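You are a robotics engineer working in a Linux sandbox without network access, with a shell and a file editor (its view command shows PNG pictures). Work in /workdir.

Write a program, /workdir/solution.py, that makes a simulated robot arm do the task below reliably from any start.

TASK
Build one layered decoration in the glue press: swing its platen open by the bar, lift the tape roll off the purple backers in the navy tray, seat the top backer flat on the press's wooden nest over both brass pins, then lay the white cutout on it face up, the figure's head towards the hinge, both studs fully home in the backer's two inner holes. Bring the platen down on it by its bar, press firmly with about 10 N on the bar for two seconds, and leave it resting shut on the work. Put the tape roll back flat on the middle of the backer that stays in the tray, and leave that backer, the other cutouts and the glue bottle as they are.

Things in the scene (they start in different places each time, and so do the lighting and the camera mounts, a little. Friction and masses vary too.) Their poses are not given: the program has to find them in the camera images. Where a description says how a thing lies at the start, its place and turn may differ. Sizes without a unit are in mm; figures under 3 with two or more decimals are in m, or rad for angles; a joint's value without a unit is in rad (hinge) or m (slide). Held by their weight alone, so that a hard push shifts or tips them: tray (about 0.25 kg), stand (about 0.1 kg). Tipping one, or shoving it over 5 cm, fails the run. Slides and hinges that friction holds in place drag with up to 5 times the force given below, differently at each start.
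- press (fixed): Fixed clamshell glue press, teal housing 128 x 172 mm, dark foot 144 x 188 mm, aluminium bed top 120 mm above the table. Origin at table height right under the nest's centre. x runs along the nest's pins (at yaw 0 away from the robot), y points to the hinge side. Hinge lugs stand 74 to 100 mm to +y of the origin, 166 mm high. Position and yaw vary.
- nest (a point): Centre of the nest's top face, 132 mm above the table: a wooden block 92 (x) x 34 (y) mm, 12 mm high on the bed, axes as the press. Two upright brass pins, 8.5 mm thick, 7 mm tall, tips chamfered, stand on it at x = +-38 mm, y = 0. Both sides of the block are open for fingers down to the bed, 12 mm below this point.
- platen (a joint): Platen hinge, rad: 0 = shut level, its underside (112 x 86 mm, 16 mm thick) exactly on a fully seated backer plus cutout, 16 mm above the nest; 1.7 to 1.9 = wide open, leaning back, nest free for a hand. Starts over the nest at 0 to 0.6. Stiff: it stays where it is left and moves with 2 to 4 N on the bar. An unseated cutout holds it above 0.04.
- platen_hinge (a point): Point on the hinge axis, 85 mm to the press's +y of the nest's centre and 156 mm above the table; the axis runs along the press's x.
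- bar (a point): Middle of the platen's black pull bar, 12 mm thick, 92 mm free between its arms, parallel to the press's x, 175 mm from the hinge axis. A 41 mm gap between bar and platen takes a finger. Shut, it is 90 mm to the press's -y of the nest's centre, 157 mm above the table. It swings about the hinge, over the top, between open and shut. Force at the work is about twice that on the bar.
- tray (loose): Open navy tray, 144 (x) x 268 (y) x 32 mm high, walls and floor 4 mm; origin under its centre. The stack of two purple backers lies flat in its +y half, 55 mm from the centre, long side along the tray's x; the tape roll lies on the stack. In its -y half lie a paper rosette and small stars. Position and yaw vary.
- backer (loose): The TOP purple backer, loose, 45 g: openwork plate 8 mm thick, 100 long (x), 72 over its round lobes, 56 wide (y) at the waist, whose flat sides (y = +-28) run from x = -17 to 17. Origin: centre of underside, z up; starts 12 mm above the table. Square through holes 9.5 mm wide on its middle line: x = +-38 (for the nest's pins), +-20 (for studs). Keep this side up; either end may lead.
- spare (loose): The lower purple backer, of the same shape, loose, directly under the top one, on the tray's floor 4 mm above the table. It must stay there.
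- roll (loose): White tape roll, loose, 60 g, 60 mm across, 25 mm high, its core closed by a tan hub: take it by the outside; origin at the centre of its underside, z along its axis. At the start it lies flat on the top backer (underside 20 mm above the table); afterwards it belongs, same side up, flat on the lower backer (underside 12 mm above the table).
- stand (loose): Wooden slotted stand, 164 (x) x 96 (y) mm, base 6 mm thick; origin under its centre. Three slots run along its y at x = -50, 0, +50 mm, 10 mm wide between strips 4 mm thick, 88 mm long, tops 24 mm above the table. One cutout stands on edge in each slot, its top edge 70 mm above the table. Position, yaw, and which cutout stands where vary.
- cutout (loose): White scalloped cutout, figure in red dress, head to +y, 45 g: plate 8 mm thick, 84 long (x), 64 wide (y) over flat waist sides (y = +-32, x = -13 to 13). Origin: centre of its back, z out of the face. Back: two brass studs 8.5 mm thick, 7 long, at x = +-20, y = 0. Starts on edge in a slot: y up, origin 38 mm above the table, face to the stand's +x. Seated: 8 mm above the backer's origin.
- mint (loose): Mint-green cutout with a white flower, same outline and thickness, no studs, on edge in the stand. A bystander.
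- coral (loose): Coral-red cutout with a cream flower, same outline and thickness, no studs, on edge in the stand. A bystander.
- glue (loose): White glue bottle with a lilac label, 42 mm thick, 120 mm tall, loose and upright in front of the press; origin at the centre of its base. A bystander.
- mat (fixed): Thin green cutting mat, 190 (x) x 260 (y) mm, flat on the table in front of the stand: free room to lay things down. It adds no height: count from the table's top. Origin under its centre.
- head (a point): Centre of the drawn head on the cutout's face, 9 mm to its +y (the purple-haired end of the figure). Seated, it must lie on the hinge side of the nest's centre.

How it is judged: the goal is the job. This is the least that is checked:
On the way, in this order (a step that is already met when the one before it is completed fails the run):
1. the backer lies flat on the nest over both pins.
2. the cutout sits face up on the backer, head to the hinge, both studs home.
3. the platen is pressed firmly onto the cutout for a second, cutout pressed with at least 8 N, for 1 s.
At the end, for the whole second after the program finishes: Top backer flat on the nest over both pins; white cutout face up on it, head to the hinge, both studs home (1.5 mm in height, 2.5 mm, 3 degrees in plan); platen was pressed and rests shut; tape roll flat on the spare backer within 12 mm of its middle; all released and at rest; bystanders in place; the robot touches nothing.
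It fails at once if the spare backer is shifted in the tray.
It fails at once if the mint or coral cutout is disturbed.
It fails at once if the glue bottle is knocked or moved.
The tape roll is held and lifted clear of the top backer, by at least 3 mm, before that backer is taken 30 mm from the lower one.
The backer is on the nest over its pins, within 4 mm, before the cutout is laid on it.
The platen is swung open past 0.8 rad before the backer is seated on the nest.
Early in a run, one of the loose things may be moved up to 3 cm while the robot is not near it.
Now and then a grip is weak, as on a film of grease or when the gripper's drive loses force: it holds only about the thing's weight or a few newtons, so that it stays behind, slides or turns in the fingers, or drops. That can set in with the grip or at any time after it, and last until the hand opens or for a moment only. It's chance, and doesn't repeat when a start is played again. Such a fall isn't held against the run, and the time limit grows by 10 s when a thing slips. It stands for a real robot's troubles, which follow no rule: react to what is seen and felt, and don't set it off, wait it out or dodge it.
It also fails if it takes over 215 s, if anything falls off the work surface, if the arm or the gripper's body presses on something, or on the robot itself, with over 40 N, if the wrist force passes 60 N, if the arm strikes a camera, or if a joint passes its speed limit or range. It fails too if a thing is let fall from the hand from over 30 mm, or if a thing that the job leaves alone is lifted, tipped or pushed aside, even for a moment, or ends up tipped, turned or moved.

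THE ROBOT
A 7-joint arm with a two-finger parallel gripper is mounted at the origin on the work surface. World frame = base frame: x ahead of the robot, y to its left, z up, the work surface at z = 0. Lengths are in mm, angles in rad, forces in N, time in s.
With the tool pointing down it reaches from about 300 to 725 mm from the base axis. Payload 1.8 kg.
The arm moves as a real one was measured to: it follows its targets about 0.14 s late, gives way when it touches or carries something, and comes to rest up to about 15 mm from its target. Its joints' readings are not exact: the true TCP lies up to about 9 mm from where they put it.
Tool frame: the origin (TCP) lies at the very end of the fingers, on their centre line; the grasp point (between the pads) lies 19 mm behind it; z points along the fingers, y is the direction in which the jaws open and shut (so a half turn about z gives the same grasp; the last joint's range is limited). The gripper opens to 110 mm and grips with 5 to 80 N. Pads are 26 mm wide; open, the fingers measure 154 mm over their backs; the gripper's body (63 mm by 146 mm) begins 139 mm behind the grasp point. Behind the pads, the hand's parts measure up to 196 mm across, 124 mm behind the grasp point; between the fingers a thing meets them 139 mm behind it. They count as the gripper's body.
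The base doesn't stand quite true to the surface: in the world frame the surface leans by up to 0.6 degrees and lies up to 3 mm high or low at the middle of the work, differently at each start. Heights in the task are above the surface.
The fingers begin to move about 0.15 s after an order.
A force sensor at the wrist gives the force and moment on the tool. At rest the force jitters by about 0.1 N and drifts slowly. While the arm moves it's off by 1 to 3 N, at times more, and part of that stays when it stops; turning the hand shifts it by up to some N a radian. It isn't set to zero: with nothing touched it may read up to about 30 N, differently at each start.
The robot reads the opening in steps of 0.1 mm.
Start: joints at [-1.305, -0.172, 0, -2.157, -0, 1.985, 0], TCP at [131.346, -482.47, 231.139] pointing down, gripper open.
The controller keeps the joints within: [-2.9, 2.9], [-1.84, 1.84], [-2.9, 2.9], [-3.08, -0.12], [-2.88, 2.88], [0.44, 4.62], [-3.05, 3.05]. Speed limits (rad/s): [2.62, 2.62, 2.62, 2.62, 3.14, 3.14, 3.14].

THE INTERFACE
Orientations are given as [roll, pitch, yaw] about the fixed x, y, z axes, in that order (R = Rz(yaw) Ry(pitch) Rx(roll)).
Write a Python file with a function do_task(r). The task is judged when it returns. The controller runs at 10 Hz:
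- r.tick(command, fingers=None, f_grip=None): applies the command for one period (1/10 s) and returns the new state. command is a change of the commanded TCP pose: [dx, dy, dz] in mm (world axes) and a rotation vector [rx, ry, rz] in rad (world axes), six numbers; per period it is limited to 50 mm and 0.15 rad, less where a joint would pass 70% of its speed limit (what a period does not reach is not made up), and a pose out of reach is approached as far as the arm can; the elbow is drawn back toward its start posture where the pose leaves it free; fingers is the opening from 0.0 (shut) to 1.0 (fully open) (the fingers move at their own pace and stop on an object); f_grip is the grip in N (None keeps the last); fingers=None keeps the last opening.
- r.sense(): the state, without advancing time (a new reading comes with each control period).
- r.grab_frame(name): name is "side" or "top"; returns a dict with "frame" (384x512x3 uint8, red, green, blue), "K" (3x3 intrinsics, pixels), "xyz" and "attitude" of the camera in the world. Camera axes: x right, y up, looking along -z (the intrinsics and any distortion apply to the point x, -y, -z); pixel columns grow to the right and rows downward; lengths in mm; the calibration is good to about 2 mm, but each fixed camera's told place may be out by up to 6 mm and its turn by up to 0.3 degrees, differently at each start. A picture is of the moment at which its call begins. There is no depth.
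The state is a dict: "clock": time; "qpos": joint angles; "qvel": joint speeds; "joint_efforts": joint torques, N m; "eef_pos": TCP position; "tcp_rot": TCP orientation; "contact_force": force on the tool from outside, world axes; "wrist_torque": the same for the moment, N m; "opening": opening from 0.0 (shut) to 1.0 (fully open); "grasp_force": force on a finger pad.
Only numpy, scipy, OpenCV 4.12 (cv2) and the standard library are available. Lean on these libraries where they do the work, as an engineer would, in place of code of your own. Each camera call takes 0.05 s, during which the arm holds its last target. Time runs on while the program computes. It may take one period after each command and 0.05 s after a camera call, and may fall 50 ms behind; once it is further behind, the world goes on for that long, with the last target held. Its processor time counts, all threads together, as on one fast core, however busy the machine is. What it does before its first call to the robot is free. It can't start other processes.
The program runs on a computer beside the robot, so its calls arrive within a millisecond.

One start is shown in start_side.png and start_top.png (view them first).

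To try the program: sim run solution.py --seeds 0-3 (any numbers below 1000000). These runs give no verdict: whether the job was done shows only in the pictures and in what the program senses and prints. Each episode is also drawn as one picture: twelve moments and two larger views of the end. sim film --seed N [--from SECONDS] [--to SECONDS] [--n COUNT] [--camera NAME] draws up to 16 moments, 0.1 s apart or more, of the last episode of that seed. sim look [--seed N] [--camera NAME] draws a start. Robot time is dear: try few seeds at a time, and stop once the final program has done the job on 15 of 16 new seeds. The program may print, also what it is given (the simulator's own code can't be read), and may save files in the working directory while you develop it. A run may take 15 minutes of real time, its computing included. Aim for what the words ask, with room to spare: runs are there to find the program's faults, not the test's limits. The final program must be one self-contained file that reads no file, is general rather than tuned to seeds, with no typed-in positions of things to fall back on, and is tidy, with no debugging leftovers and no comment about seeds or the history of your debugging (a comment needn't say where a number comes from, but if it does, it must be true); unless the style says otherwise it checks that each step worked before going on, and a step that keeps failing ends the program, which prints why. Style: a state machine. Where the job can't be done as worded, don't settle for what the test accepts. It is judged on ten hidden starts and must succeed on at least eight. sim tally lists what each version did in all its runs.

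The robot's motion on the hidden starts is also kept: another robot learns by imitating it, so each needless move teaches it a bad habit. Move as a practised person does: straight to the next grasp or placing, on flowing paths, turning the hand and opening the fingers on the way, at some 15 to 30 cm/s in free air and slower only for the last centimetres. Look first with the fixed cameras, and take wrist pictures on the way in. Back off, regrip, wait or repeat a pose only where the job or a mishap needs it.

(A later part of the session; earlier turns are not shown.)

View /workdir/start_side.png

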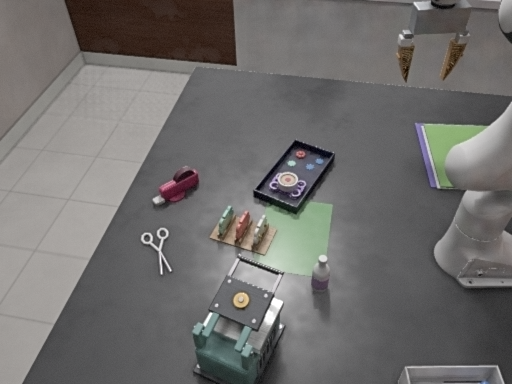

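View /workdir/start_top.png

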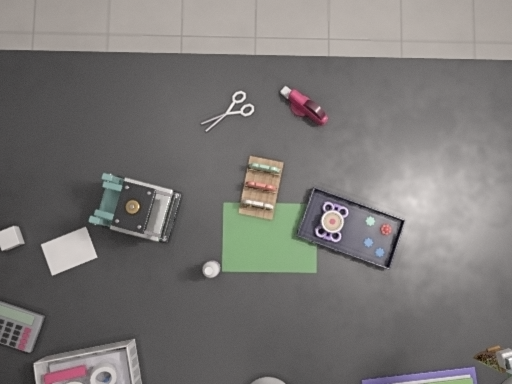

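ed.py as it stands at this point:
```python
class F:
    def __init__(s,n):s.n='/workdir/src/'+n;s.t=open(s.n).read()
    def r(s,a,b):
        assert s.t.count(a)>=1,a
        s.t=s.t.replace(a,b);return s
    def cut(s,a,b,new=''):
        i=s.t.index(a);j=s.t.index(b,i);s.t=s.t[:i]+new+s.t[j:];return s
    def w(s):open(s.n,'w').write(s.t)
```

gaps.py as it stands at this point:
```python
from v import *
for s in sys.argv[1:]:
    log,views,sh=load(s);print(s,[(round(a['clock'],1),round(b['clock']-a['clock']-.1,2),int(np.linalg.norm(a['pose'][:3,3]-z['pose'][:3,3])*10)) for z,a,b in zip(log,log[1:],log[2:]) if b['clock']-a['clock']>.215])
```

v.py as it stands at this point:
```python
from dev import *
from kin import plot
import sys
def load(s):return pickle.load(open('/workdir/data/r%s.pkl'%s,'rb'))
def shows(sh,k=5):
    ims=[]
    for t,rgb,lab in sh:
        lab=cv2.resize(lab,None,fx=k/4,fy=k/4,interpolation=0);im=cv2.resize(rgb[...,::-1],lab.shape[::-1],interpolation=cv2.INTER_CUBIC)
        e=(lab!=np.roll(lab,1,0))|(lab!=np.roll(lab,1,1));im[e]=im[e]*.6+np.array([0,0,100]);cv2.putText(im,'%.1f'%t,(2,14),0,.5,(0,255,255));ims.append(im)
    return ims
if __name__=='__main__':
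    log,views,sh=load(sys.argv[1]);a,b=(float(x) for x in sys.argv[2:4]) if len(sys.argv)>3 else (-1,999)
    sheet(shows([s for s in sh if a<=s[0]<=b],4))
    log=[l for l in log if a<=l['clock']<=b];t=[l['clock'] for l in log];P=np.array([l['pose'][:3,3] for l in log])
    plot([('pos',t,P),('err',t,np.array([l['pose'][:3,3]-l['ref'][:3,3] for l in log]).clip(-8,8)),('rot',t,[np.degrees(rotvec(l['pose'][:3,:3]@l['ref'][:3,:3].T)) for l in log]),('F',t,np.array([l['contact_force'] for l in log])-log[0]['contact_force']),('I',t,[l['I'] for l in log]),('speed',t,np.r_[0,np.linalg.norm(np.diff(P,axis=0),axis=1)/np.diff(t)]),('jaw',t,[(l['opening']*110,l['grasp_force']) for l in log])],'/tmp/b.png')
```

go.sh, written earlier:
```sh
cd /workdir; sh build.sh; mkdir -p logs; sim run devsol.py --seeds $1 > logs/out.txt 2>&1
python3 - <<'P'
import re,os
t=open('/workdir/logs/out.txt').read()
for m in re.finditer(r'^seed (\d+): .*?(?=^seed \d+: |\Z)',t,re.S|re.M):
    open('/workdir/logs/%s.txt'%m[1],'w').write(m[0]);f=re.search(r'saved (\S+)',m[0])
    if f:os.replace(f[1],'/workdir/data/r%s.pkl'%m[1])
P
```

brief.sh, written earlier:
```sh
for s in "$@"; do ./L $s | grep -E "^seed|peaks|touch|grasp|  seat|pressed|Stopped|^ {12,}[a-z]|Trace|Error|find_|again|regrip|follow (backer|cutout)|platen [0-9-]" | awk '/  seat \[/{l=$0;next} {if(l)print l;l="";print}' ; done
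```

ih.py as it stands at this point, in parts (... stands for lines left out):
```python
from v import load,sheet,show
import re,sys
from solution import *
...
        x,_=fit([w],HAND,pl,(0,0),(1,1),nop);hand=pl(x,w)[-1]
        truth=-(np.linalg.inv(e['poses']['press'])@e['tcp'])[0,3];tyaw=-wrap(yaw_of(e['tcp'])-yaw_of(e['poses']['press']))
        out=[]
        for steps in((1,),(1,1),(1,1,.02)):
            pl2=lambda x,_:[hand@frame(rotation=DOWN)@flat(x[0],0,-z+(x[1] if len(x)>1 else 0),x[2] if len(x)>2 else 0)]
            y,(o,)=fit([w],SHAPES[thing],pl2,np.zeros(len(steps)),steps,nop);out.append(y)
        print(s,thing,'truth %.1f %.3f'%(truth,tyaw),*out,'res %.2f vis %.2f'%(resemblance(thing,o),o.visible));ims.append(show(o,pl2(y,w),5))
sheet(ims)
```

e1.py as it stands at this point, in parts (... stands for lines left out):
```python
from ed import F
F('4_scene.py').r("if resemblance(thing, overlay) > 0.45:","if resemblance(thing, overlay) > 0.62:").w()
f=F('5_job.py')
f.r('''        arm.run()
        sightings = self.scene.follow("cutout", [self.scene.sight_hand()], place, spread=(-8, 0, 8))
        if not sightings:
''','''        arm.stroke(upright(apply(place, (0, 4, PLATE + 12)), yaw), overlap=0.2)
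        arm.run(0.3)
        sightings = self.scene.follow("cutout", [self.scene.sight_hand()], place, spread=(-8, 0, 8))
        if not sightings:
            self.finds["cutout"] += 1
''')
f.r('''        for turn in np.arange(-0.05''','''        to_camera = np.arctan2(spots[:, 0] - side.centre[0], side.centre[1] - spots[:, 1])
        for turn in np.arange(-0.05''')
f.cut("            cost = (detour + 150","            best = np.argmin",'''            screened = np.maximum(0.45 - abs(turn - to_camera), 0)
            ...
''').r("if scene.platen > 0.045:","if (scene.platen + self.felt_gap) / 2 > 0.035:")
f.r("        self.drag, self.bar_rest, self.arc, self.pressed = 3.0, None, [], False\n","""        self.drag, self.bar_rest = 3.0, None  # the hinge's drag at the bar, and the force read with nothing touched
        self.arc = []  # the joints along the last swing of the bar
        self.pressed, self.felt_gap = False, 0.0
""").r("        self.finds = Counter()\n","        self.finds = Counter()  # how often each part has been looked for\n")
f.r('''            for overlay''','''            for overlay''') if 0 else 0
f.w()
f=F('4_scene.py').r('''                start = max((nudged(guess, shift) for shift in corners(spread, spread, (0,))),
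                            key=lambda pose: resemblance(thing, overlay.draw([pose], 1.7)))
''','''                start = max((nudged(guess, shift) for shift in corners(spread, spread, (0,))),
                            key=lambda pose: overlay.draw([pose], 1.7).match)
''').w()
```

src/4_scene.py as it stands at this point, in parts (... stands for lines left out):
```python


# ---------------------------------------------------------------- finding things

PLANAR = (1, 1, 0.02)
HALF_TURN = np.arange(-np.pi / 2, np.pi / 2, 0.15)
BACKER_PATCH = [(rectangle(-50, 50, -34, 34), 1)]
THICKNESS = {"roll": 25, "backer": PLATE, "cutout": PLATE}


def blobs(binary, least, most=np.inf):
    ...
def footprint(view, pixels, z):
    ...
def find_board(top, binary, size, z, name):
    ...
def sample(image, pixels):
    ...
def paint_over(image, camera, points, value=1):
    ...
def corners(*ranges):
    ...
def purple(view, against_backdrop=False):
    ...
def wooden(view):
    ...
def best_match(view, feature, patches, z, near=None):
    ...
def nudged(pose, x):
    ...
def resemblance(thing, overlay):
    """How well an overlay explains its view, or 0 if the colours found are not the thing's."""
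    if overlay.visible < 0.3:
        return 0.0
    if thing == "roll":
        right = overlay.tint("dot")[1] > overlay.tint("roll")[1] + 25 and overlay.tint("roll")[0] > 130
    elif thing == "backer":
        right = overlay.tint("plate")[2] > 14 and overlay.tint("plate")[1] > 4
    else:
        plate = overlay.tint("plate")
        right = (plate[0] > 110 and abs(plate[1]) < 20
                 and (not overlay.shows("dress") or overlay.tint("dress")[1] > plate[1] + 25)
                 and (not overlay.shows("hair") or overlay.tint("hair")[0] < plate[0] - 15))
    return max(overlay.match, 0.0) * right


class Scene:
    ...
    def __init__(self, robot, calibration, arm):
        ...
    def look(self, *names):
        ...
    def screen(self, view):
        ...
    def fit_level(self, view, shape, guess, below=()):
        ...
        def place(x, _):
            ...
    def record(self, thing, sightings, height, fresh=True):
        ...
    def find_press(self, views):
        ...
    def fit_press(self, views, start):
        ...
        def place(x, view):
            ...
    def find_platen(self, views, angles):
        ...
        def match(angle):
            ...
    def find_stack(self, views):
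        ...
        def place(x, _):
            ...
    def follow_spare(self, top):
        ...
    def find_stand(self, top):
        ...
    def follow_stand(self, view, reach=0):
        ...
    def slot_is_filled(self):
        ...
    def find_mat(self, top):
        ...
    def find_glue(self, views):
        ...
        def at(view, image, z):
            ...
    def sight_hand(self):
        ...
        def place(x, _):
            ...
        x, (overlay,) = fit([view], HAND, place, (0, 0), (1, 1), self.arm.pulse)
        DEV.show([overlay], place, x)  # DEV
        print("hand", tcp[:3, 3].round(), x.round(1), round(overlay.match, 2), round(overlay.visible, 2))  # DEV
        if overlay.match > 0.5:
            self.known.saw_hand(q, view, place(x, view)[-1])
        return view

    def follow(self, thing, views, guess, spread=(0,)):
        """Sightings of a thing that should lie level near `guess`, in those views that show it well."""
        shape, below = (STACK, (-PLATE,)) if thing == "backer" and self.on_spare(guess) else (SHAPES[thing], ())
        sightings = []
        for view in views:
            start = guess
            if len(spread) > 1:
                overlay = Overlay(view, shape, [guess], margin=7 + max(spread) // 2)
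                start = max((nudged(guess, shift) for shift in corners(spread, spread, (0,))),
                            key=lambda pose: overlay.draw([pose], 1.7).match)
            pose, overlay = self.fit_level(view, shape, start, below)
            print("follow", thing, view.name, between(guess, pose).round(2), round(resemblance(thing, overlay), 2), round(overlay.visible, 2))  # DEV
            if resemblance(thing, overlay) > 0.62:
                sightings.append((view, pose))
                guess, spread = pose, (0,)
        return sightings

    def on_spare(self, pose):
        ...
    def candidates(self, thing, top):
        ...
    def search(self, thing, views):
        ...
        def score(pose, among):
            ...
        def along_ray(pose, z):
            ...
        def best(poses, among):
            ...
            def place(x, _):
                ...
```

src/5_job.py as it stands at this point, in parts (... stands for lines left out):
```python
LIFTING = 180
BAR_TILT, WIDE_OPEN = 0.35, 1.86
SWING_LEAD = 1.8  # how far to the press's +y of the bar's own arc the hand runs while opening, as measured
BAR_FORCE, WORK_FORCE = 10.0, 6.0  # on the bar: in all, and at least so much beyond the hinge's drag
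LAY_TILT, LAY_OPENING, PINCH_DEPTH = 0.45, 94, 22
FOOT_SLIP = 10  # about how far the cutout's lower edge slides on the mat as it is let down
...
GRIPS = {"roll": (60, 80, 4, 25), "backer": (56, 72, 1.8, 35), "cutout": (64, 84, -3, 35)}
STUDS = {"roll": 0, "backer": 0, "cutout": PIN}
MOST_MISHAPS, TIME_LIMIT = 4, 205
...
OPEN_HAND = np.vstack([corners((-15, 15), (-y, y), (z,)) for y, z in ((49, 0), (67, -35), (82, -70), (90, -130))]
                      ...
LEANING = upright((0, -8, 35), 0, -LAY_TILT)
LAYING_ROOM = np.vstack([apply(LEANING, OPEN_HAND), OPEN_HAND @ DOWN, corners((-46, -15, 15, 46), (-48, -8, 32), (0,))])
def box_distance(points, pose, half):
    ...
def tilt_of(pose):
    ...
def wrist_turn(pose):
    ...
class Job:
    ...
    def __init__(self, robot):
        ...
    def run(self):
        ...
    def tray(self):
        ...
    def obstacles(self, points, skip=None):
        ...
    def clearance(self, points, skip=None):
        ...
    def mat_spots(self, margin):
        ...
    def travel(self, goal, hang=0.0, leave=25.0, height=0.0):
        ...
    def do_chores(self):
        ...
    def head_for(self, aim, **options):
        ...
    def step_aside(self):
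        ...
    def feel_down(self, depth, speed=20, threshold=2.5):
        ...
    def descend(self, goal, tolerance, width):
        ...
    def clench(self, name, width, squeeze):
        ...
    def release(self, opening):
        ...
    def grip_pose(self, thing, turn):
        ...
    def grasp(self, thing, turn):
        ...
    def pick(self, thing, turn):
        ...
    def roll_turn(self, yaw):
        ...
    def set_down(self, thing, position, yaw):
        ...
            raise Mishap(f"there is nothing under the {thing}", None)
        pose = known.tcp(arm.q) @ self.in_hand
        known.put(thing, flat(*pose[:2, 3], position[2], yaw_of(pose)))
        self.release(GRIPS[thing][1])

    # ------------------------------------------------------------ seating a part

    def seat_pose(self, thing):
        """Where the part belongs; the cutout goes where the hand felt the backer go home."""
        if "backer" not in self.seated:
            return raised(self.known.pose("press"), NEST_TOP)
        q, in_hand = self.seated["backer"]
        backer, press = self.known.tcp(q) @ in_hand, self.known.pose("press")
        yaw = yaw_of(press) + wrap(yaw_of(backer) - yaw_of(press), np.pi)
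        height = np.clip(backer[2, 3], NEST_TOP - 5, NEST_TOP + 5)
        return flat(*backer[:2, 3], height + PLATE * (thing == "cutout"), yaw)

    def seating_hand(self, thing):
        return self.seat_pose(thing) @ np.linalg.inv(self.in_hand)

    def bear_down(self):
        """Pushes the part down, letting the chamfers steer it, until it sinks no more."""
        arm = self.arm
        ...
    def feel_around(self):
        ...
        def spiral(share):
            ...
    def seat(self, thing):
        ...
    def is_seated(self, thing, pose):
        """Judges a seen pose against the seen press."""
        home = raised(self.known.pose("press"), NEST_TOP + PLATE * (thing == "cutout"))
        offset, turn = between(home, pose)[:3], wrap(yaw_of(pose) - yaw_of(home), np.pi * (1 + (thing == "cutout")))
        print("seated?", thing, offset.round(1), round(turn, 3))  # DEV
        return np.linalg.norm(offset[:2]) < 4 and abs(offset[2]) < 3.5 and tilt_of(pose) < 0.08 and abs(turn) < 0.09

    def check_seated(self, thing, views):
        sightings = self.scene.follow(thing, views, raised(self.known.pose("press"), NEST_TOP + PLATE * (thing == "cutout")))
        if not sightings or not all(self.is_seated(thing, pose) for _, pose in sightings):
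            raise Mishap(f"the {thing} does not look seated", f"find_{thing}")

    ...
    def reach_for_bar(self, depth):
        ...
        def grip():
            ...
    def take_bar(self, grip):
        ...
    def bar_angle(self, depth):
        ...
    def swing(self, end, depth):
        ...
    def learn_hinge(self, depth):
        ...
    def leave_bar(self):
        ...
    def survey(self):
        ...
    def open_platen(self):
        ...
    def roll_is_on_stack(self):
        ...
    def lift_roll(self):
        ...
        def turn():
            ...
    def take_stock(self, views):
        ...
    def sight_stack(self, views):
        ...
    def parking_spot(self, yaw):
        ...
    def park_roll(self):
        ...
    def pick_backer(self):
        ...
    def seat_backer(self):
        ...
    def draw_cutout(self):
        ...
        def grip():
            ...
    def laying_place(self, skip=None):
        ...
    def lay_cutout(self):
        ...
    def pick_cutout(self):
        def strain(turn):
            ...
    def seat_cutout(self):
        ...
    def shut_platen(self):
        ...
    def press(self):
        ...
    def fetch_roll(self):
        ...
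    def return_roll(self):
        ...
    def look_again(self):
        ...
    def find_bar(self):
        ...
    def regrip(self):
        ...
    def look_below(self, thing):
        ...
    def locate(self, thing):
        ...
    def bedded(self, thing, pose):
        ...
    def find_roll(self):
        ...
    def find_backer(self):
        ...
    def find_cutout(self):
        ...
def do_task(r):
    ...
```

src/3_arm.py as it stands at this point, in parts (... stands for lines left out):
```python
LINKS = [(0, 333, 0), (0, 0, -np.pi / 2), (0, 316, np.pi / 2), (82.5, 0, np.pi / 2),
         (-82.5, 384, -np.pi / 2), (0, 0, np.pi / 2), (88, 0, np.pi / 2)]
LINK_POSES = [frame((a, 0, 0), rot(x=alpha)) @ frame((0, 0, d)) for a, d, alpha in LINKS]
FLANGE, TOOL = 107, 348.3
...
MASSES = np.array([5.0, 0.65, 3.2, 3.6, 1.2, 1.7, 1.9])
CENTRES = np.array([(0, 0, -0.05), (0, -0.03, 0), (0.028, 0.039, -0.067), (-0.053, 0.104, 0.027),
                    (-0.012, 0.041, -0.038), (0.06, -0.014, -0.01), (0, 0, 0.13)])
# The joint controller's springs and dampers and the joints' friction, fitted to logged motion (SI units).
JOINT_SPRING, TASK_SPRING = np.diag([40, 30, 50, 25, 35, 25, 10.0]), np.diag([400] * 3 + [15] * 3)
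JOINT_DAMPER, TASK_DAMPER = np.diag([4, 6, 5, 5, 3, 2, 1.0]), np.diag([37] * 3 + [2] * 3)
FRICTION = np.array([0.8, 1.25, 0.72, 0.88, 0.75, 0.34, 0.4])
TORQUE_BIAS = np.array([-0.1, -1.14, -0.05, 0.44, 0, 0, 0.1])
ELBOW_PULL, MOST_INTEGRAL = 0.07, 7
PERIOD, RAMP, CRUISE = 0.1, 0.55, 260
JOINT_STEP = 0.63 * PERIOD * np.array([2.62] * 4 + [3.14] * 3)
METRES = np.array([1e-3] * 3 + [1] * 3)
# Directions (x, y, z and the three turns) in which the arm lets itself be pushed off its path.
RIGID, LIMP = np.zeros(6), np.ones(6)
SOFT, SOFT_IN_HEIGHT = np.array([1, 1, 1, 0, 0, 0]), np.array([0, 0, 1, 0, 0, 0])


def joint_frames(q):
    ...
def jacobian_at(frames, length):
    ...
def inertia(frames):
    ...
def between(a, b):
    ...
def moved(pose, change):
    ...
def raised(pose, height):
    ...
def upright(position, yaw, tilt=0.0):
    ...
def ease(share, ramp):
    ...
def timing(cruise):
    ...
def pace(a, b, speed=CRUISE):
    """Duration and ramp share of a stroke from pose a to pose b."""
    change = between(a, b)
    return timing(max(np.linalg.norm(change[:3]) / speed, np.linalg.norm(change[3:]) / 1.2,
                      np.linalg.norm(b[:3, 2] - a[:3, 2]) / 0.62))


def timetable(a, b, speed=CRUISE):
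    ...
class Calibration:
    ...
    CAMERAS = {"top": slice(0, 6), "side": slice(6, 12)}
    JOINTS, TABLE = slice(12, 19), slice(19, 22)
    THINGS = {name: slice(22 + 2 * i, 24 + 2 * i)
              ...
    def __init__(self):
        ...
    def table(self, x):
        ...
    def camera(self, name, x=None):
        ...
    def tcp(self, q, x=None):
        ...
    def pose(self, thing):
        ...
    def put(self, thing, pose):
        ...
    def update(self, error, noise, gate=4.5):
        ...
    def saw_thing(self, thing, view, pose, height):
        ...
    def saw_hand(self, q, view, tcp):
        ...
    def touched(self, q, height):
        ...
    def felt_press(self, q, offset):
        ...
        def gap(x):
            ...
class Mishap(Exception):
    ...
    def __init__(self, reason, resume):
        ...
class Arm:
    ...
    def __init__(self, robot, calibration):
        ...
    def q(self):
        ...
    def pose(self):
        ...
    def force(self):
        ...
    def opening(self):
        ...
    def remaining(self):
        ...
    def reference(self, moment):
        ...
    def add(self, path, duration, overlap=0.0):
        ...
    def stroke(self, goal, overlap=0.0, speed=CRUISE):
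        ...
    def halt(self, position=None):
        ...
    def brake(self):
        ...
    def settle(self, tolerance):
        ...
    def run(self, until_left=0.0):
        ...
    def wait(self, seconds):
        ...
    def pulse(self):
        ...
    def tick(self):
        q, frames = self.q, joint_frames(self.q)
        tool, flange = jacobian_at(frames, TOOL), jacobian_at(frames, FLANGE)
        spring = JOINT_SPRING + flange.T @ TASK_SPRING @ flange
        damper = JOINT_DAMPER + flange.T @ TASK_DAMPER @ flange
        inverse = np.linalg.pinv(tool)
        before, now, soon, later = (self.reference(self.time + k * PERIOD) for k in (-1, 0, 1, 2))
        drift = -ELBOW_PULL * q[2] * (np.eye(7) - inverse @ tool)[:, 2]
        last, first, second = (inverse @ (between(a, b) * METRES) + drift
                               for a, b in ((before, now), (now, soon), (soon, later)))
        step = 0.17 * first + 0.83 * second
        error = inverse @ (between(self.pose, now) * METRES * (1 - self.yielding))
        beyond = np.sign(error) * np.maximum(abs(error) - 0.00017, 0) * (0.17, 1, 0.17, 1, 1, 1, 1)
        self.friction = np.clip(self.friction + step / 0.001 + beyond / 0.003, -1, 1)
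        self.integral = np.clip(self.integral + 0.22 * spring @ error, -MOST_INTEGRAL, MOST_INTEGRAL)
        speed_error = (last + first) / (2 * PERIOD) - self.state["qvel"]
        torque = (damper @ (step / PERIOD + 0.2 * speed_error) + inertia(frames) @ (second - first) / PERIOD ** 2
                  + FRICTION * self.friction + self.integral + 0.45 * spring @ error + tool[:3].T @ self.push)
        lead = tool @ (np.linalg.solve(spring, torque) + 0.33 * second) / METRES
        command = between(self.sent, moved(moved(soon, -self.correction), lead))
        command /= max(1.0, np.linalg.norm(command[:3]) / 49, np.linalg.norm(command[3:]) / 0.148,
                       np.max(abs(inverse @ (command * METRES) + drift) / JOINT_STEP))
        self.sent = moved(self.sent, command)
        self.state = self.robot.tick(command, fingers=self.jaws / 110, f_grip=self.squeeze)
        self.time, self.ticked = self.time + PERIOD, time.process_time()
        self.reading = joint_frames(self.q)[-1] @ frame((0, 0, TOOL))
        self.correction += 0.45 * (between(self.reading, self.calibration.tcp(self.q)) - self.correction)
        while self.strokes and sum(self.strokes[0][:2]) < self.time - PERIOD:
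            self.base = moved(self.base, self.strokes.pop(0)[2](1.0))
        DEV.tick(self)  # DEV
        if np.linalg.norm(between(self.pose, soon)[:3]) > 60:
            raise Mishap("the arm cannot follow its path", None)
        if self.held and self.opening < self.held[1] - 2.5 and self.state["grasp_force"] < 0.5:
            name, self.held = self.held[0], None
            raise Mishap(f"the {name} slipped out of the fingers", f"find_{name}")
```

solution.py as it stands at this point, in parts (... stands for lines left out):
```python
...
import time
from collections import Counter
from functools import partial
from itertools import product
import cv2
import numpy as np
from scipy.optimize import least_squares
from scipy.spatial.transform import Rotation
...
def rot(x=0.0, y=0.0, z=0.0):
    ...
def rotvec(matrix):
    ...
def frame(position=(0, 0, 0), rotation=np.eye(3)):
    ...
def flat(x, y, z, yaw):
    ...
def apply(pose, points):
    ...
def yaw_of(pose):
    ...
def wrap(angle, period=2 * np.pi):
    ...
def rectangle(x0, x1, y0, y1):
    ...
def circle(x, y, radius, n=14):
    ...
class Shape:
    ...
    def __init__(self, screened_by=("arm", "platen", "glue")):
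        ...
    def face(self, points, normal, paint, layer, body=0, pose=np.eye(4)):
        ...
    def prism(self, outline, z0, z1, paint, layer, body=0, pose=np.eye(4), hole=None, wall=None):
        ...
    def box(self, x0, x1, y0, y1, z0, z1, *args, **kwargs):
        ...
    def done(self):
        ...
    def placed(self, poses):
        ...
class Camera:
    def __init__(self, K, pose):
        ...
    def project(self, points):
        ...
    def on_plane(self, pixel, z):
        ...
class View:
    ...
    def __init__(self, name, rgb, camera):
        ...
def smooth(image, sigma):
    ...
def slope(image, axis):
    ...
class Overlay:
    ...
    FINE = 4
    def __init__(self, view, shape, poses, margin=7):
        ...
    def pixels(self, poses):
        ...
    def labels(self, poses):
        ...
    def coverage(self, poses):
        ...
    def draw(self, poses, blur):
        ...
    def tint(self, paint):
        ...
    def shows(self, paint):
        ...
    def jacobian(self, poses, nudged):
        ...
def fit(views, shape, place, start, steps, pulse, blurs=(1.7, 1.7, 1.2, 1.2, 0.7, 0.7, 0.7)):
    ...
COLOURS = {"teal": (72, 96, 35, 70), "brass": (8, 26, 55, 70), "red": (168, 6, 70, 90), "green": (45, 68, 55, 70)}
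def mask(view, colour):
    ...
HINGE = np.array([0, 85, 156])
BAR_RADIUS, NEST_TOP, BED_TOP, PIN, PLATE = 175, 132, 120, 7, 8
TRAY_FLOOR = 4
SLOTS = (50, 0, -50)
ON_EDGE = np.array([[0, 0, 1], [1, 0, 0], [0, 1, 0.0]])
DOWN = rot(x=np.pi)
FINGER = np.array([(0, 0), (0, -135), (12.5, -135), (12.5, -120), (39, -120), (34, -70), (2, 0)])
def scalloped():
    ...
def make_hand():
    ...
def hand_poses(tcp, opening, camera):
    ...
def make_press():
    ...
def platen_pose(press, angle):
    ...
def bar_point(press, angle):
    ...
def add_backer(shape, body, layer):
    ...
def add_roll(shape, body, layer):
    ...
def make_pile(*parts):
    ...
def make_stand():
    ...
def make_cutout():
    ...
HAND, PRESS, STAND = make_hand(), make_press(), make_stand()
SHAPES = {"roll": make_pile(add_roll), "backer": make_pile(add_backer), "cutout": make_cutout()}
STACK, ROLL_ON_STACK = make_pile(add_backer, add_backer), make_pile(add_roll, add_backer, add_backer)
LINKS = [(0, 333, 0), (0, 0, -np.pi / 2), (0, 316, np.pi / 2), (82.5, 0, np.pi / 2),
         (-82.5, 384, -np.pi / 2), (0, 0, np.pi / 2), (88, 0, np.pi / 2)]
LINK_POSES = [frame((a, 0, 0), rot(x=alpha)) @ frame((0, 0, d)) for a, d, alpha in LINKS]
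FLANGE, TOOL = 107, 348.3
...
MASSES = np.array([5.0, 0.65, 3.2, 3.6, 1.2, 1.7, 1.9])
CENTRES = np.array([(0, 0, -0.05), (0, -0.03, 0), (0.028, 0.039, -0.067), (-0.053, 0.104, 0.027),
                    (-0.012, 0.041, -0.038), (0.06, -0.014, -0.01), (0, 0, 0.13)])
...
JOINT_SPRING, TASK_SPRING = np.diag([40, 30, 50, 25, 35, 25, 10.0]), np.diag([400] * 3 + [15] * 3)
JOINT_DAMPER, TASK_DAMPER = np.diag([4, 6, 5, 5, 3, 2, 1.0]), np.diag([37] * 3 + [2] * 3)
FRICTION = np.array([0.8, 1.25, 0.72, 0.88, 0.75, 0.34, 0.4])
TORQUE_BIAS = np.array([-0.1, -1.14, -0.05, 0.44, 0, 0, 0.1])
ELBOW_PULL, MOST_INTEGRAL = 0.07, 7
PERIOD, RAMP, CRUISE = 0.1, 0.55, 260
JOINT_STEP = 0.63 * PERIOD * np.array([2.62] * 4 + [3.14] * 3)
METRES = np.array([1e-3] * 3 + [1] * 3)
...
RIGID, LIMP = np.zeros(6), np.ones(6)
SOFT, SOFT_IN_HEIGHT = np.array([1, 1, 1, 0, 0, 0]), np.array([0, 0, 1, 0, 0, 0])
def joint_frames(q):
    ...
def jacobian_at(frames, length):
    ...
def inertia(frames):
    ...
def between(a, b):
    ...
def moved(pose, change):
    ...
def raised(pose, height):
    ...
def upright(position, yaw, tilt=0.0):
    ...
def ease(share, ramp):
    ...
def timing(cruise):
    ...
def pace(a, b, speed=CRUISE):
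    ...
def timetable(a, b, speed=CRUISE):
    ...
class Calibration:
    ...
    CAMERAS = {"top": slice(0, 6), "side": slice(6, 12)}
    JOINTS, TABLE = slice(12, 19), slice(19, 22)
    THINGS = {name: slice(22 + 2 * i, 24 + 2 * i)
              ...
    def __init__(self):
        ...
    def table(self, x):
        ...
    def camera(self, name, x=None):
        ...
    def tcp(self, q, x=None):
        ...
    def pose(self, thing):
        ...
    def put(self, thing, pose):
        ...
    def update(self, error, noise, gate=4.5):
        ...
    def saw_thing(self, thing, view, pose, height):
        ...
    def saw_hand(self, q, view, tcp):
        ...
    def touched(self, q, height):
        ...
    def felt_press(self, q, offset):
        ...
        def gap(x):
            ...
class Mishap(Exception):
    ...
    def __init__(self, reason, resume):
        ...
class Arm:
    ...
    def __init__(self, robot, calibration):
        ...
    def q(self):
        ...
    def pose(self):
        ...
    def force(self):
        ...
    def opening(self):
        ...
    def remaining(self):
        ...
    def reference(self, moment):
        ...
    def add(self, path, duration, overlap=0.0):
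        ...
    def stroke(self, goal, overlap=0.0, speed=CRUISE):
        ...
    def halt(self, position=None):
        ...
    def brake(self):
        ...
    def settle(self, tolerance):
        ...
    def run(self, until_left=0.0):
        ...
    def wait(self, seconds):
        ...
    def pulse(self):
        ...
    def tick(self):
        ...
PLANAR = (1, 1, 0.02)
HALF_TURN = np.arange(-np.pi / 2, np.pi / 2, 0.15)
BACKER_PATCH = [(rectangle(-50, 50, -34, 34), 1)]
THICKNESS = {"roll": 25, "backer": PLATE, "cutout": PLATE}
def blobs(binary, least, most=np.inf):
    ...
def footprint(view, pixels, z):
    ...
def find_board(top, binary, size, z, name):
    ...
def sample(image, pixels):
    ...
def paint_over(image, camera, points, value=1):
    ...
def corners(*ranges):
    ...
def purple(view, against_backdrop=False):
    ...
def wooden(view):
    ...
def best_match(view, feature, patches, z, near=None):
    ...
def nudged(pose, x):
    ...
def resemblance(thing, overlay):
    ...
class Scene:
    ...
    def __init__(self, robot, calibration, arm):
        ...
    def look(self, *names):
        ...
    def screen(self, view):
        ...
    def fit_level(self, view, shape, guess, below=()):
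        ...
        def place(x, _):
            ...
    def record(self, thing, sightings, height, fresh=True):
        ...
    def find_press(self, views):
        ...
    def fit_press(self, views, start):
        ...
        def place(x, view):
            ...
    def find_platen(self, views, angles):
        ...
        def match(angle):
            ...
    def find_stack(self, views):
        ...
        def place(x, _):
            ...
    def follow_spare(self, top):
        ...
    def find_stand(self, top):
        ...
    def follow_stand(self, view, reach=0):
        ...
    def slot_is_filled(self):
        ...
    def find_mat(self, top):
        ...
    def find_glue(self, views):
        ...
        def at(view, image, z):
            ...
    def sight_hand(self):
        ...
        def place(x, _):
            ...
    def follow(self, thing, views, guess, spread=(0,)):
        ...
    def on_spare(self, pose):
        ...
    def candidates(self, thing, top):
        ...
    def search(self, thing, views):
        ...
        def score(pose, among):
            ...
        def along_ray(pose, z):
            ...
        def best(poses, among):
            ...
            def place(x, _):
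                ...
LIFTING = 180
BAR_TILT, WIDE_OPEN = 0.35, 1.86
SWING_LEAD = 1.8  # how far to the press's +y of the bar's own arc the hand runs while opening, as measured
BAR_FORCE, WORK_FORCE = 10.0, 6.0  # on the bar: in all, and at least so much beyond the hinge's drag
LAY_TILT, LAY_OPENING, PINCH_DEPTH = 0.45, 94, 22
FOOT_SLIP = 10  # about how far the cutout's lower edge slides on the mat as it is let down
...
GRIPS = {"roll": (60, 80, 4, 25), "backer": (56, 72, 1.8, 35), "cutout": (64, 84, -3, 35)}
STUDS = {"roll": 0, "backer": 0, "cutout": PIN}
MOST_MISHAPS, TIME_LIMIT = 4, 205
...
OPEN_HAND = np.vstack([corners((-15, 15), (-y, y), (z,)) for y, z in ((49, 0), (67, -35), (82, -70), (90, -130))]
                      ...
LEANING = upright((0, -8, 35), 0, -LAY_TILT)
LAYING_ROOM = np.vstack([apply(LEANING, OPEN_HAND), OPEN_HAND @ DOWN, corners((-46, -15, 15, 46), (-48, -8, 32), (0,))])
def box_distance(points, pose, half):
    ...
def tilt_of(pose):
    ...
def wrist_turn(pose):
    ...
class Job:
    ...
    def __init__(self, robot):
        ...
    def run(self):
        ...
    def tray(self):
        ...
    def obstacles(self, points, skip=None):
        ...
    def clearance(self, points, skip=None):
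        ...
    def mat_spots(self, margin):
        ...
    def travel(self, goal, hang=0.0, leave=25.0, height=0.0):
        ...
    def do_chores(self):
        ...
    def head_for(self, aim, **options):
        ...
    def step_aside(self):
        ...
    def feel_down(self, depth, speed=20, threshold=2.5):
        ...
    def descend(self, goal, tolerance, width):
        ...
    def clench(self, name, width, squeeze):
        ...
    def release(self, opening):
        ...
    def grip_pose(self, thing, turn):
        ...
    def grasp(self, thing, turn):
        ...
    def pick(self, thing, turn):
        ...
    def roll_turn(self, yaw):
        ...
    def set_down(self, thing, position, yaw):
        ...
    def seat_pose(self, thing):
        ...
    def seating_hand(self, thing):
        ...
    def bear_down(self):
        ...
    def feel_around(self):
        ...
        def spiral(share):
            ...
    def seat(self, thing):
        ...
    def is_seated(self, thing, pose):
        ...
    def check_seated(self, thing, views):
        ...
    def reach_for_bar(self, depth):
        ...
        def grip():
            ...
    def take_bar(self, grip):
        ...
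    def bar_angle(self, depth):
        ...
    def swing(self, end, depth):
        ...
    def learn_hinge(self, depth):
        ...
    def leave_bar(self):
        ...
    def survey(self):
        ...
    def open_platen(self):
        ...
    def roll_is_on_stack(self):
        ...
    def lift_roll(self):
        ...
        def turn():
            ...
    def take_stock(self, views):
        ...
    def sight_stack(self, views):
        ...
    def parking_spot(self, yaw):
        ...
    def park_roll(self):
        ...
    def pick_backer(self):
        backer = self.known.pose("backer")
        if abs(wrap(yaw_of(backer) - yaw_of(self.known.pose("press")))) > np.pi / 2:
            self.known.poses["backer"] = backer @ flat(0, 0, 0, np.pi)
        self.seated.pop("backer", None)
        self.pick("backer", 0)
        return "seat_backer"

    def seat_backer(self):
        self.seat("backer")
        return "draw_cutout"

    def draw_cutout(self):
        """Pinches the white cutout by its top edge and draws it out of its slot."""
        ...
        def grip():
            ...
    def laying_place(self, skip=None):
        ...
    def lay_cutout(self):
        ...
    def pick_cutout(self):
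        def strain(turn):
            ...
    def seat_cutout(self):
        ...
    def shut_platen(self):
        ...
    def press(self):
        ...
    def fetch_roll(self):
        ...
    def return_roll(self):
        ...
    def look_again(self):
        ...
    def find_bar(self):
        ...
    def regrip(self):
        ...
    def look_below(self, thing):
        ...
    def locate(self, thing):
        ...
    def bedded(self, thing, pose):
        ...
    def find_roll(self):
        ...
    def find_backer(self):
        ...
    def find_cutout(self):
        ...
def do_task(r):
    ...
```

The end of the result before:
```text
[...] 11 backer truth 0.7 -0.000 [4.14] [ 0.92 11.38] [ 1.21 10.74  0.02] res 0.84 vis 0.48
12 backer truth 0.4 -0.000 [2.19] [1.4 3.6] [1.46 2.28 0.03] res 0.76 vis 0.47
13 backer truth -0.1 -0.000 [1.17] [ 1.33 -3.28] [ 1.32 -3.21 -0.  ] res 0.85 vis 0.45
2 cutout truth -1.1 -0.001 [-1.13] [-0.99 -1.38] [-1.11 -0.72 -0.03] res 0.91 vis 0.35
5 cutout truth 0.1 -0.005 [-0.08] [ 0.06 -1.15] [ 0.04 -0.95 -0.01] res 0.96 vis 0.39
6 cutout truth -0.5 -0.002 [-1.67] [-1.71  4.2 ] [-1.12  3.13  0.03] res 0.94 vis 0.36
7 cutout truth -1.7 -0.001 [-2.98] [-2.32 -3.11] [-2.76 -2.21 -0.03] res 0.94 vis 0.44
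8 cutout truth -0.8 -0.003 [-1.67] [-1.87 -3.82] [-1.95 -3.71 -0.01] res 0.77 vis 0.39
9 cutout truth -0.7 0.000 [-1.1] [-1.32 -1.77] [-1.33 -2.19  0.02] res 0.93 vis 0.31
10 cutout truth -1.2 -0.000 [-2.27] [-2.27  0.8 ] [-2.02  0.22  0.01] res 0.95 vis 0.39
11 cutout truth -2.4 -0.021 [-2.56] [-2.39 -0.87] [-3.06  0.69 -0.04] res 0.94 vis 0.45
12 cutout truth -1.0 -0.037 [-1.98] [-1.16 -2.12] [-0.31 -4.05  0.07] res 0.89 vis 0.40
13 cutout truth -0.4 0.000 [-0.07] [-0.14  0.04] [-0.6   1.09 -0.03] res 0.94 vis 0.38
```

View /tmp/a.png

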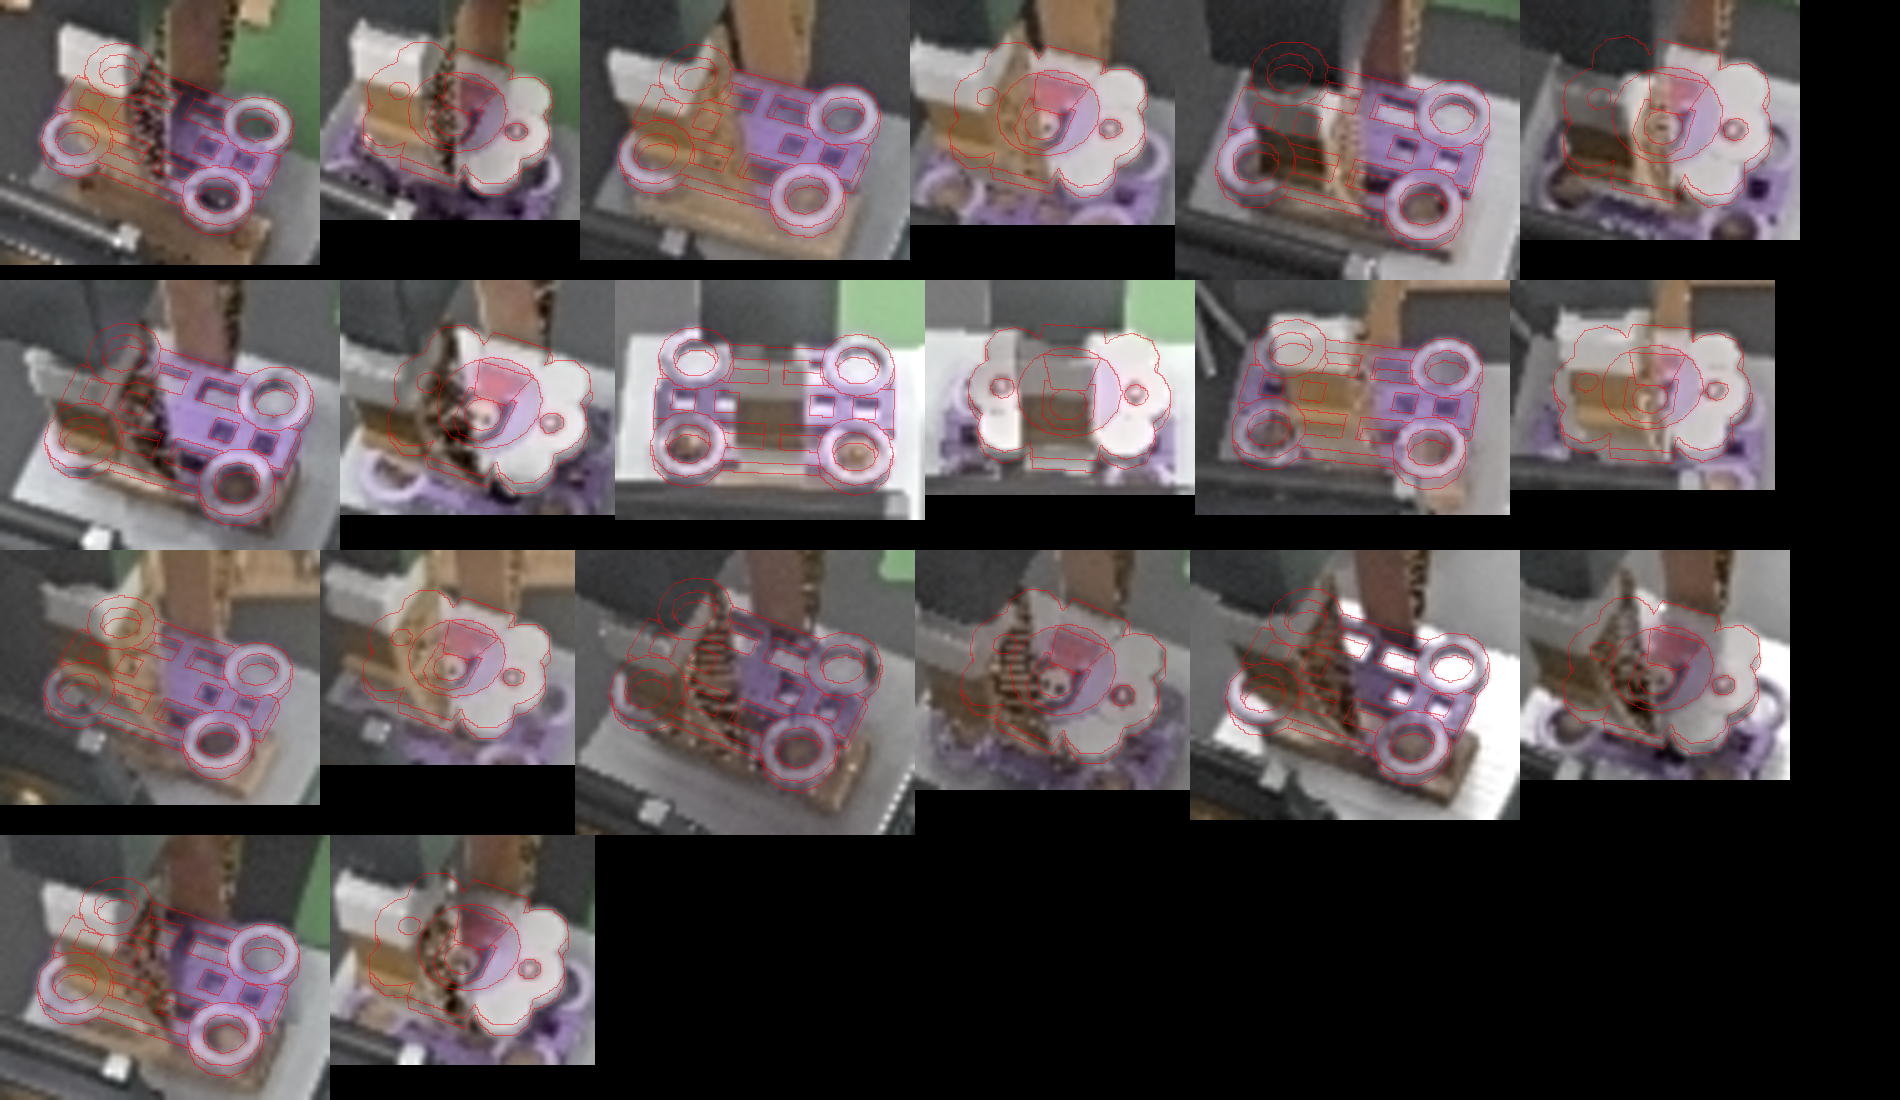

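```bash
cd /workdir && python3 - <<'E'
t=open('ih.py').read()
i=t.index("        out=[]");j=t.index("sheet(ims)")
t=t[:i]+'''        c=Calibration();up=w.camera.pose[:3,1];part=c.tcp(np.array(e['state']['qpos']),v['x'])@frame(rotation=DOWN)@frame((0,0,-z))
        home=raised(v['poses']['press'],132+8*(thing=='cutout'));d=(home-part)[:3,3];d-=home[:3,0]*(d@home[:3,0])
        pl2=lambda x,_:[frame((tcp@frame((x[0],0,z)))[:3,3]+up*x[1],tcp[:3,:3]@DOWN)]
        y,(o,)=fit([w],SHAPES[thing],pl2,np.zeros(2),(1,1),nop)
        print(s,thing,'truth %.1f hand %.1f part %.1f'%(d@up,x[1],y[1]),' x truth %.1f hand %.1f part %.1f'%(-(np.linalg.inv(home)@part)[0,3],-x[0],y[0]))
'''
open('ih2.py','w').write(t)
E
python3 ih2.py 2 5 6 7 8 9 10 11 12 13 | sort -k2,2 -s; ./L 11 | grep -A3 "seat_backer"
```

```text
2 backer truth 0.1 hand 2.0 part 0.8  x truth 0.9 hand 0.5 part 0.6
5 backer truth -0.8 hand 2.1 part 0.5  x truth 0.9 hand -0.4 part -0.4
6 backer truth -1.8 hand -1.7 part -0.6  x truth -0.5 hand 0.4 part -0.0
7 backer truth -2.9 hand -0.3 part -1.7  x truth -1.3 hand -0.1 part -1.5
8 backer truth -0.6 hand 0.4 part -1.4  x truth -0.5 hand -0.5 part 0.7
9 backer truth 0.6 hand 2.0 part 0.6  x truth -0.3 hand 0.0 part 0.6
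10 backer truth -1.6 hand 0.3 part -0.6  x truth 0.3 hand 1.1 part -0.4
11 backer truth -0.0 hand -5.1 part 0.6  x truth 0.7 hand 0.2 part 1.9
12 backer truth -0.4 hand -1.2 part 0.7  x truth 0.5 hand 0.4 part 2.0
13 backer truth -0.4 hand 1.0 part -0.5  x truth -0.7 hand -0.9 part 0.3
2 cutout truth -0.7 hand 1.5 part 0.6  x truth -0.7 hand 0.1 part -1.0
5 cutout truth -1.2 hand 0.2 part -0.5  x truth 0.1 hand -0.0 part -0.0
6 cutout truth 0.0 hand -0.3 part 1.8  x truth -0.4 hand 0.2 part -1.4
7 cutout truth -2.1 hand 0.6 part -1.2  x truth -1.2 hand 0.7 part -1.8
8 cutout truth -1.1 hand -0.8 part -2.9  x truth -0.7 hand 0.3 part -1.6
9 cutout truth 0.0 hand 1.0 part -0.0  x truth -0.8 hand -0.3 part -1.7
10 cutout truth -0.1 hand 0.4 part 0.2  x truth -0.7 hand 0.9 part -1.0
11 cutout truth -0.9 hand 0.1 part -0.9  x truth -1.4 hand 1.2 part -1.1
12 cutout truth -0.5 hand 0.8 part -0.5  x truth -0.5 hand 0.8 part -0.7
13 cutout truth -0.5 hand 0.0 part 0.1  x truth -0.5 hand -0.2 part -0.3
     19.2 s  seat_backer
    hand [554. 302. 164.] [-0.2 -5.1] 0.81 1.0
      update [ 0.12 -2.59] [0.55 0.6 ]
    touch [552.3 303.2 134. ] 6.8 0.1
```

```bash
cd /workdir && cat > e1.py <<'E'
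from ed import F
f=F('4_scene.py')
f.r('''    def follow(self''','''    def sight_held(self, thing, in_hand):
        """Finds the held part in the side view and corrects the calibration's height by it.

        Returns how far the part lies along the pads from where it was thought to.
        """
        q = self.arm.q
        view, = self.look("side")
        tcp = self.known.tcp(q)

        def hand(x):
            return frame(tcp[:3, 3] + view.camera.pose[:3, 1] * x[1], tcp[:3, :3])

        def place(x, _):
            return [hand(x) @ frame((x[0], 0, 0)) @ in_hand]

        x, (overlay,) = fit([view], SHAPES[thing], place, (0, 0), (1, 1), self.arm.pulse)
        DEV.show([overlay], place, x)  # DEV
        print("held", x.round(1), round(resemblance(thing, overlay), 2), round(overlay.visible, 2))  # DEV
        if resemblance(thing, overlay) < GOOD_MATCH:
            return 0.0
        self.known.saw_hand(q, view, hand(x))
        return x[0]

    def follow(self''').r("> 0.62:","> GOOD_MATCH:").r("PLANAR = (1, 1, 0.02)","PLANAR, GOOD_MATCH = (1, 1, 0.02), 0.62").r("overlay.visible < 0.3:","overlay.visible < 0.25:").w()
f=F('5_job.py')
f.r('''        scene.sight_hand()
        target = self.seating_hand(thing)''','''        slid = scene.sight_held(thing, self.in_hand)
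        self.in_hand[0, 3] += slid * (0.4 if thing == "backer" and abs(slid) < 3 else 0.85)
        target = self.seating_hand(thing)''')
f.cut("    def seat_pose","    def seating_hand",'''    def home(self, thing):
        return raised(self.known.pose("press"), NEST_TOP + PLATE * (thing == "cutout"))

    def seat_pose(self, thing):
        """Where to aim the part; across the nest and in height, where the hand felt the backer go home."""
        if "backer" not in self.seated:
            return self.home(thing)
        q, in_hand = self.seated["backer"]
        _, y, z = (np.linalg.inv(self.home("backer")) @ self.known.tcp(q) @ in_hand)[:3, 3]
        return self.home(thing) @ frame((0, y, np.clip(z, -5, 5)))

''')
f.r('''home = raised(self.known.pose("press"), NEST_TOP + PLATE * (thing == "cutout"))
        offset''','''home = self.home(thing)
        offset''').r('''views, raised(self.known.pose("press"), NEST_TOP + PLATE * (thing == "cutout")))''','views, self.home(thing))')
f.w()
f=F('3_arm.py')
f.r('''    return timing(max(np.linalg.norm(change[:3]) / speed, np.linalg.norm(change[3:]) / 1.2,''','''    wrist = np.linalg.norm(apply(b, (0, 0, -TOOL)) - apply(a, (0, 0, -TOOL)))
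    return timing(max(np.linalg.norm(change[:3]) / speed, np.linalg.norm(change[3:]) / 1.2, wrist / (1.05 * CRUISE),''')
f.r("JOINT_STEP = 0.63","JOINT_STEP = 0.6")
f.r('''        self.integral = np.clip(self.integral + 0.22 * spring @ error, -MOST_INTEGRAL, MOST_INTEGRAL)
''','''        integral = np.clip(self.integral + 0.22 * spring @ error, -MOST_INTEGRAL, MOST_INTEGRAL)
''').r("self.friction + self.integral + 0.45","self.friction + integral + 0.45")
f.r('''        command /= max(1.0, np''','''        excess = max(1.0, np''').r('''                       np.max(abs(inverse @ (command * METRES) + drift) / JOINT_STEP))
''','''                     np.max(abs(inverse @ (command * METRES) + drift) / JOINT_STEP))
        command /= excess
        if excess == 1:
            self.integral = integral
        else: print("  clipped", round(excess, 2))  # DEV
''').w()
E
python3 e1.py; sed -i 's/|search/|held|clipped|search/; s/|seated\\?|  lay /|seated\\? c/; s/|hinge //' brief.sh; sh go.sh 14-17; sh brief.sh 14 15 16 17; python3 gaps.py 14 15 16 17; cat > er.py <<'E'
from v import *
for s in sys.argv[1:]:
    log,views,sh=load(s);e=np.array([np.linalg.norm((l['pose']-l['ref'])[:3,3]) for l in log]);q=np.array([l['qpos'] for l in log]);I=np.array([l['I'] for l in log])
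    print(s,'err>7.5 at',[(round(l['clock'],1),round(x)) for l,x in zip(log,e) if x>7.5 and l['grasp_force']<40],'q4',q[:,3].min().round(2),q[:,3].max().round(2),'I',abs(I).max().round(1))
E
python3 er.py 14 15 16 17
```

```text
seed 14: ran (56.46 s, 0.71 s of it while the program computed)
  peaks (forces smoothed over 0.04 s; joint_speed as a share of its limit): {'wrist_N': 13.48, 'joint_speed': 0.52}
    platen 0.535 [((0.95), (1.0)), ((0.96), (1.0))]
    touch [ 501.6 -159.7   21.1] 4.7 2.1
    platen 1.86 [((0.95), (1.0)), ((0.95), (1.0))]
    touch [ 361.8 -105.8    2.6] 3.6 1.8
     19.8 s  seat_backer
    held [-2.7 -0.1] 0.75 0.38
    touch [559.6 270.3 133.8] 2.9 0.5
      seat [ 0.327  0.051 -0.52   0.001 -0.     0.   ] [ 0.8  1.  10.5]
    seated? backer [ 0.7 -0.4  0. ] 0.022
    seated? backer [0.3 1.1 0. ] 0.004
    touch [443.4  15.   37.5] 4.2 0.2
    follow cutout side [ 2.14 -6.76  0.    0.    0.   -0.  ] 0.88 0.64
     34.6 s  seat_cutout
    held [-1.6 -1.1] 0.84 0.31
    touch [559.3 270.5 137.8] 4.0 0.5
      seat [-0.241 -0.334  1.152 -0.001  0.     0.001] [2.1 1.9 8.6]
    follow cutout side [0.81 0.43 0.   0.   0.   0.01] 0.93 0.51
    seated? cutout [0.8 0.4 0. ] 0.006
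    seated? cutout [0.5 1.7 0. ] 0.008
             pressed with 10.8 N, the hinge's drag being 6.1 N
    platen -0.005 [((0.94), (1.0)), ((0.96), (1.0))]
    touch [ 503.5 -160.1   16.8] 4.2 0.6
    The decoration is pressed and the roll is back.
seed 15: ran (57.88 s, 0.73 s of it while the program computed)
  peaks (forces smoothed over 0.04 s; joint_speed as a share of its limit): {'wrist_N': 13.44, 'joint_speed': 0.61}
    platen 0.595 [((0.95), (1.0)), ((0.96), (1.0))]
    touch [ 520.  -203.9   17.9] 6.6 0.9
    platen 1.863 [((0.96), (1.0)), ((0.94), (1.0))]
    touch [381.5 -93.2   2.4] 3.0 2.2
     19.5 s  seat_backer
    held [ 2.7 -0.8] 0.71 0.46
    touch [526.  268.3 135.9] 5.1 0.3
      seat [ 0.026 -0.15   2.282  0.     0.001  0.   ] [-3.2 -2.  12.4]
    seated? backer [1.  0.3 0. ] 0.02
    seated? backer [0.7 0.7 0. ] 0.004
    touch [414.8  17.   37.7] 3.0 0.4
    follow cutout side [1.73 0.83 0.   0.   0.   0.01] 0.9 0.61
     35.2 s  seat_cutout
    held [ 0.4 -0.8] 0.88 0.39
    touch [527.  269.  138.9] 3.4 2.9
      seat [0.727 0.239 0.35  0.001 0.    0.   ] [-1.4 -1.1  8.9]
    follow cutout side [ 0.52  1.72  0.    0.    0.   -0.  ] 0.91 0.92
    seated? cutout [0.5 1.7 0. ] -0.0
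    seated? cutout [-0.2  1.7  0. ] -0.006
             pressed with 13.1 N, the hinge's drag being 7.2 N
    platen -0.013 [((0.94), (1.0)), ((0.96), (1.0))]
    touch [ 521.7 -204.2   15.9] 4.1 3.6
    The decoration is pressed and the roll is back.
seed 16: ran (56.2 s, 0.95 s of it while the program computed)
  peaks (forces smoothed over 0.04 s; joint_speed as a share of its limit): {'wrist_N': 14.64, 'joint_speed': 0.57}
    platen 0.633 [((0.96), (1.0)), ((0.96), (1.0))]
    touch [ 515.6 -230.2   26.3] 4.1 1.3
    platen 1.841 [((0.96), (1.0)), ((0.94), (1.0))]
    touch [ 373.8 -124.2    5.2] 7.2 1.4
     18.8 s  seat_backer
    held [-0.1  1.3] 0.8 0.35
    touch [513.7 224.7 134.3] 5.1 1.6
      seat [ 0.932 -0.151  0.736  0.    -0.     0.001] [2.8 0.3 9.8]
    seated? backer [2.1 0.8 0. ] -0.016
    seated? backer [0.4 0.9 0. ] 0.008
    touch [437.6 -20.1  38.8] 3.9 4.0
    follow cutout side [-0.8   0.1   0.    0.    0.    0.01] 0.86 0.74
     34.2 s  seat_cutout
    held [-0.8 -0.3] 0.91 0.29
    touch [514.  224.5 137.7] 2.6 1.3
      seat [ 0.605  0.05   0.386  0.001 -0.     0.001] [ 2.9 -0.1  9.5]
    follow cutout side [ 0.34  0.06  0.    0.    0.   -0.01] 0.89 0.49
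    seated? cutout [0.3 0.1 0. ] -0.006
    seated? cutout [0.3 2.1 0. ] -0.007
             pressed with 11.4 N, the hinge's drag being 6.0 N
    platen -0.013 [((0.93), (1.0)), ((0.97), (1.0))]
    touch [ 511.3 -222.2   15.4] 3.0 1.7
    The decoration is pressed and the roll is back.
seed 17: ran (57.2 s, 1.15 s of it while the program computed)
  peaks (forces smoothed over 0.04 s; joint_speed as a share of its limit): {'wrist_N': 13.77, 'joint_speed': 0.58}
    platen 0.343 [((0.97), (1.0)), ((0.95), (1.0))]
    touch [ 469.5 -185.6   19.4] 6.1 0.4
    platen 1.854 [((0.97), (1.0)), ((0.93), (1.0))]
    touch [346.3 -58.9   3.6] 7.0 1.2
     20.2 s  seat_backer
    held [-0.3 -0.8] 0.83 0.46
    touch [569.1 299.8 137.1] 6.6 0.0
      seat [ 0.139  0.51   3.527  0.    -0.     0.   ] [ 3.9 -0.3  8.2]
    seated? backer [0.5 0.  0. ] -0.002
    seated? backer [1.3 1.  0. ] -0.009
    touch [439.8   2.9  38.2] 2.3 0.9
    follow cutout side [ 1.27  0.94  0.    0.    0.   -0.01] 0.88 0.69
     34.6 s  seat_cutout
    held [-0.2  0.9] 0.95 0.39
    touch [569.8 300.1 140.7] 2.5 2.4
      seat [ 0.524  0.561 -0.189  0.     0.    -0.   ] [5.7 0.6 4.7]
    follow cutout side [ 1.46 -0.46  0.    0.    0.    0.01] 0.95 0.89
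    seated? cutout [ 1.5 -0.5  0. ] 0.009
    seated? cutout [1.9 1.1 0. ] 0.018
             pressed with 11.6 N, the hinge's drag being 5.9 N
    platen 0.012 [((0.97), (1.0)), ((0.95), (1.0))]
    touch [ 470.  -187.1   14.9] 3.1 0.6
    The decoration is pressed and the roll is back.
seed 14 drawn, picture: /workdir/pics/film_62_14.png
seed 15 drawn, picture: /workdir/pics/film_62_15.png
seed 16 drawn, picture: /workdir/pics/film_62_16.png
seed 17 drawn, picture: /workdir/pics/film_62_17.png
14 []
15 []
16 [(8.4, 0.12, 3), (47.7, 0.16, 13)]
17 []
14 err>7.5 at [] q4 -2.8 -1.43 I 2.0
15 err>7.5 at [(29.7, 8)] q4 -2.87 -1.59 I 1.9
16 err>7.5 at [] q4 -2.83 -1.7 I 1.8
17 err>7.5 at [] q4 -2.88 -1.33 I 2.0
```

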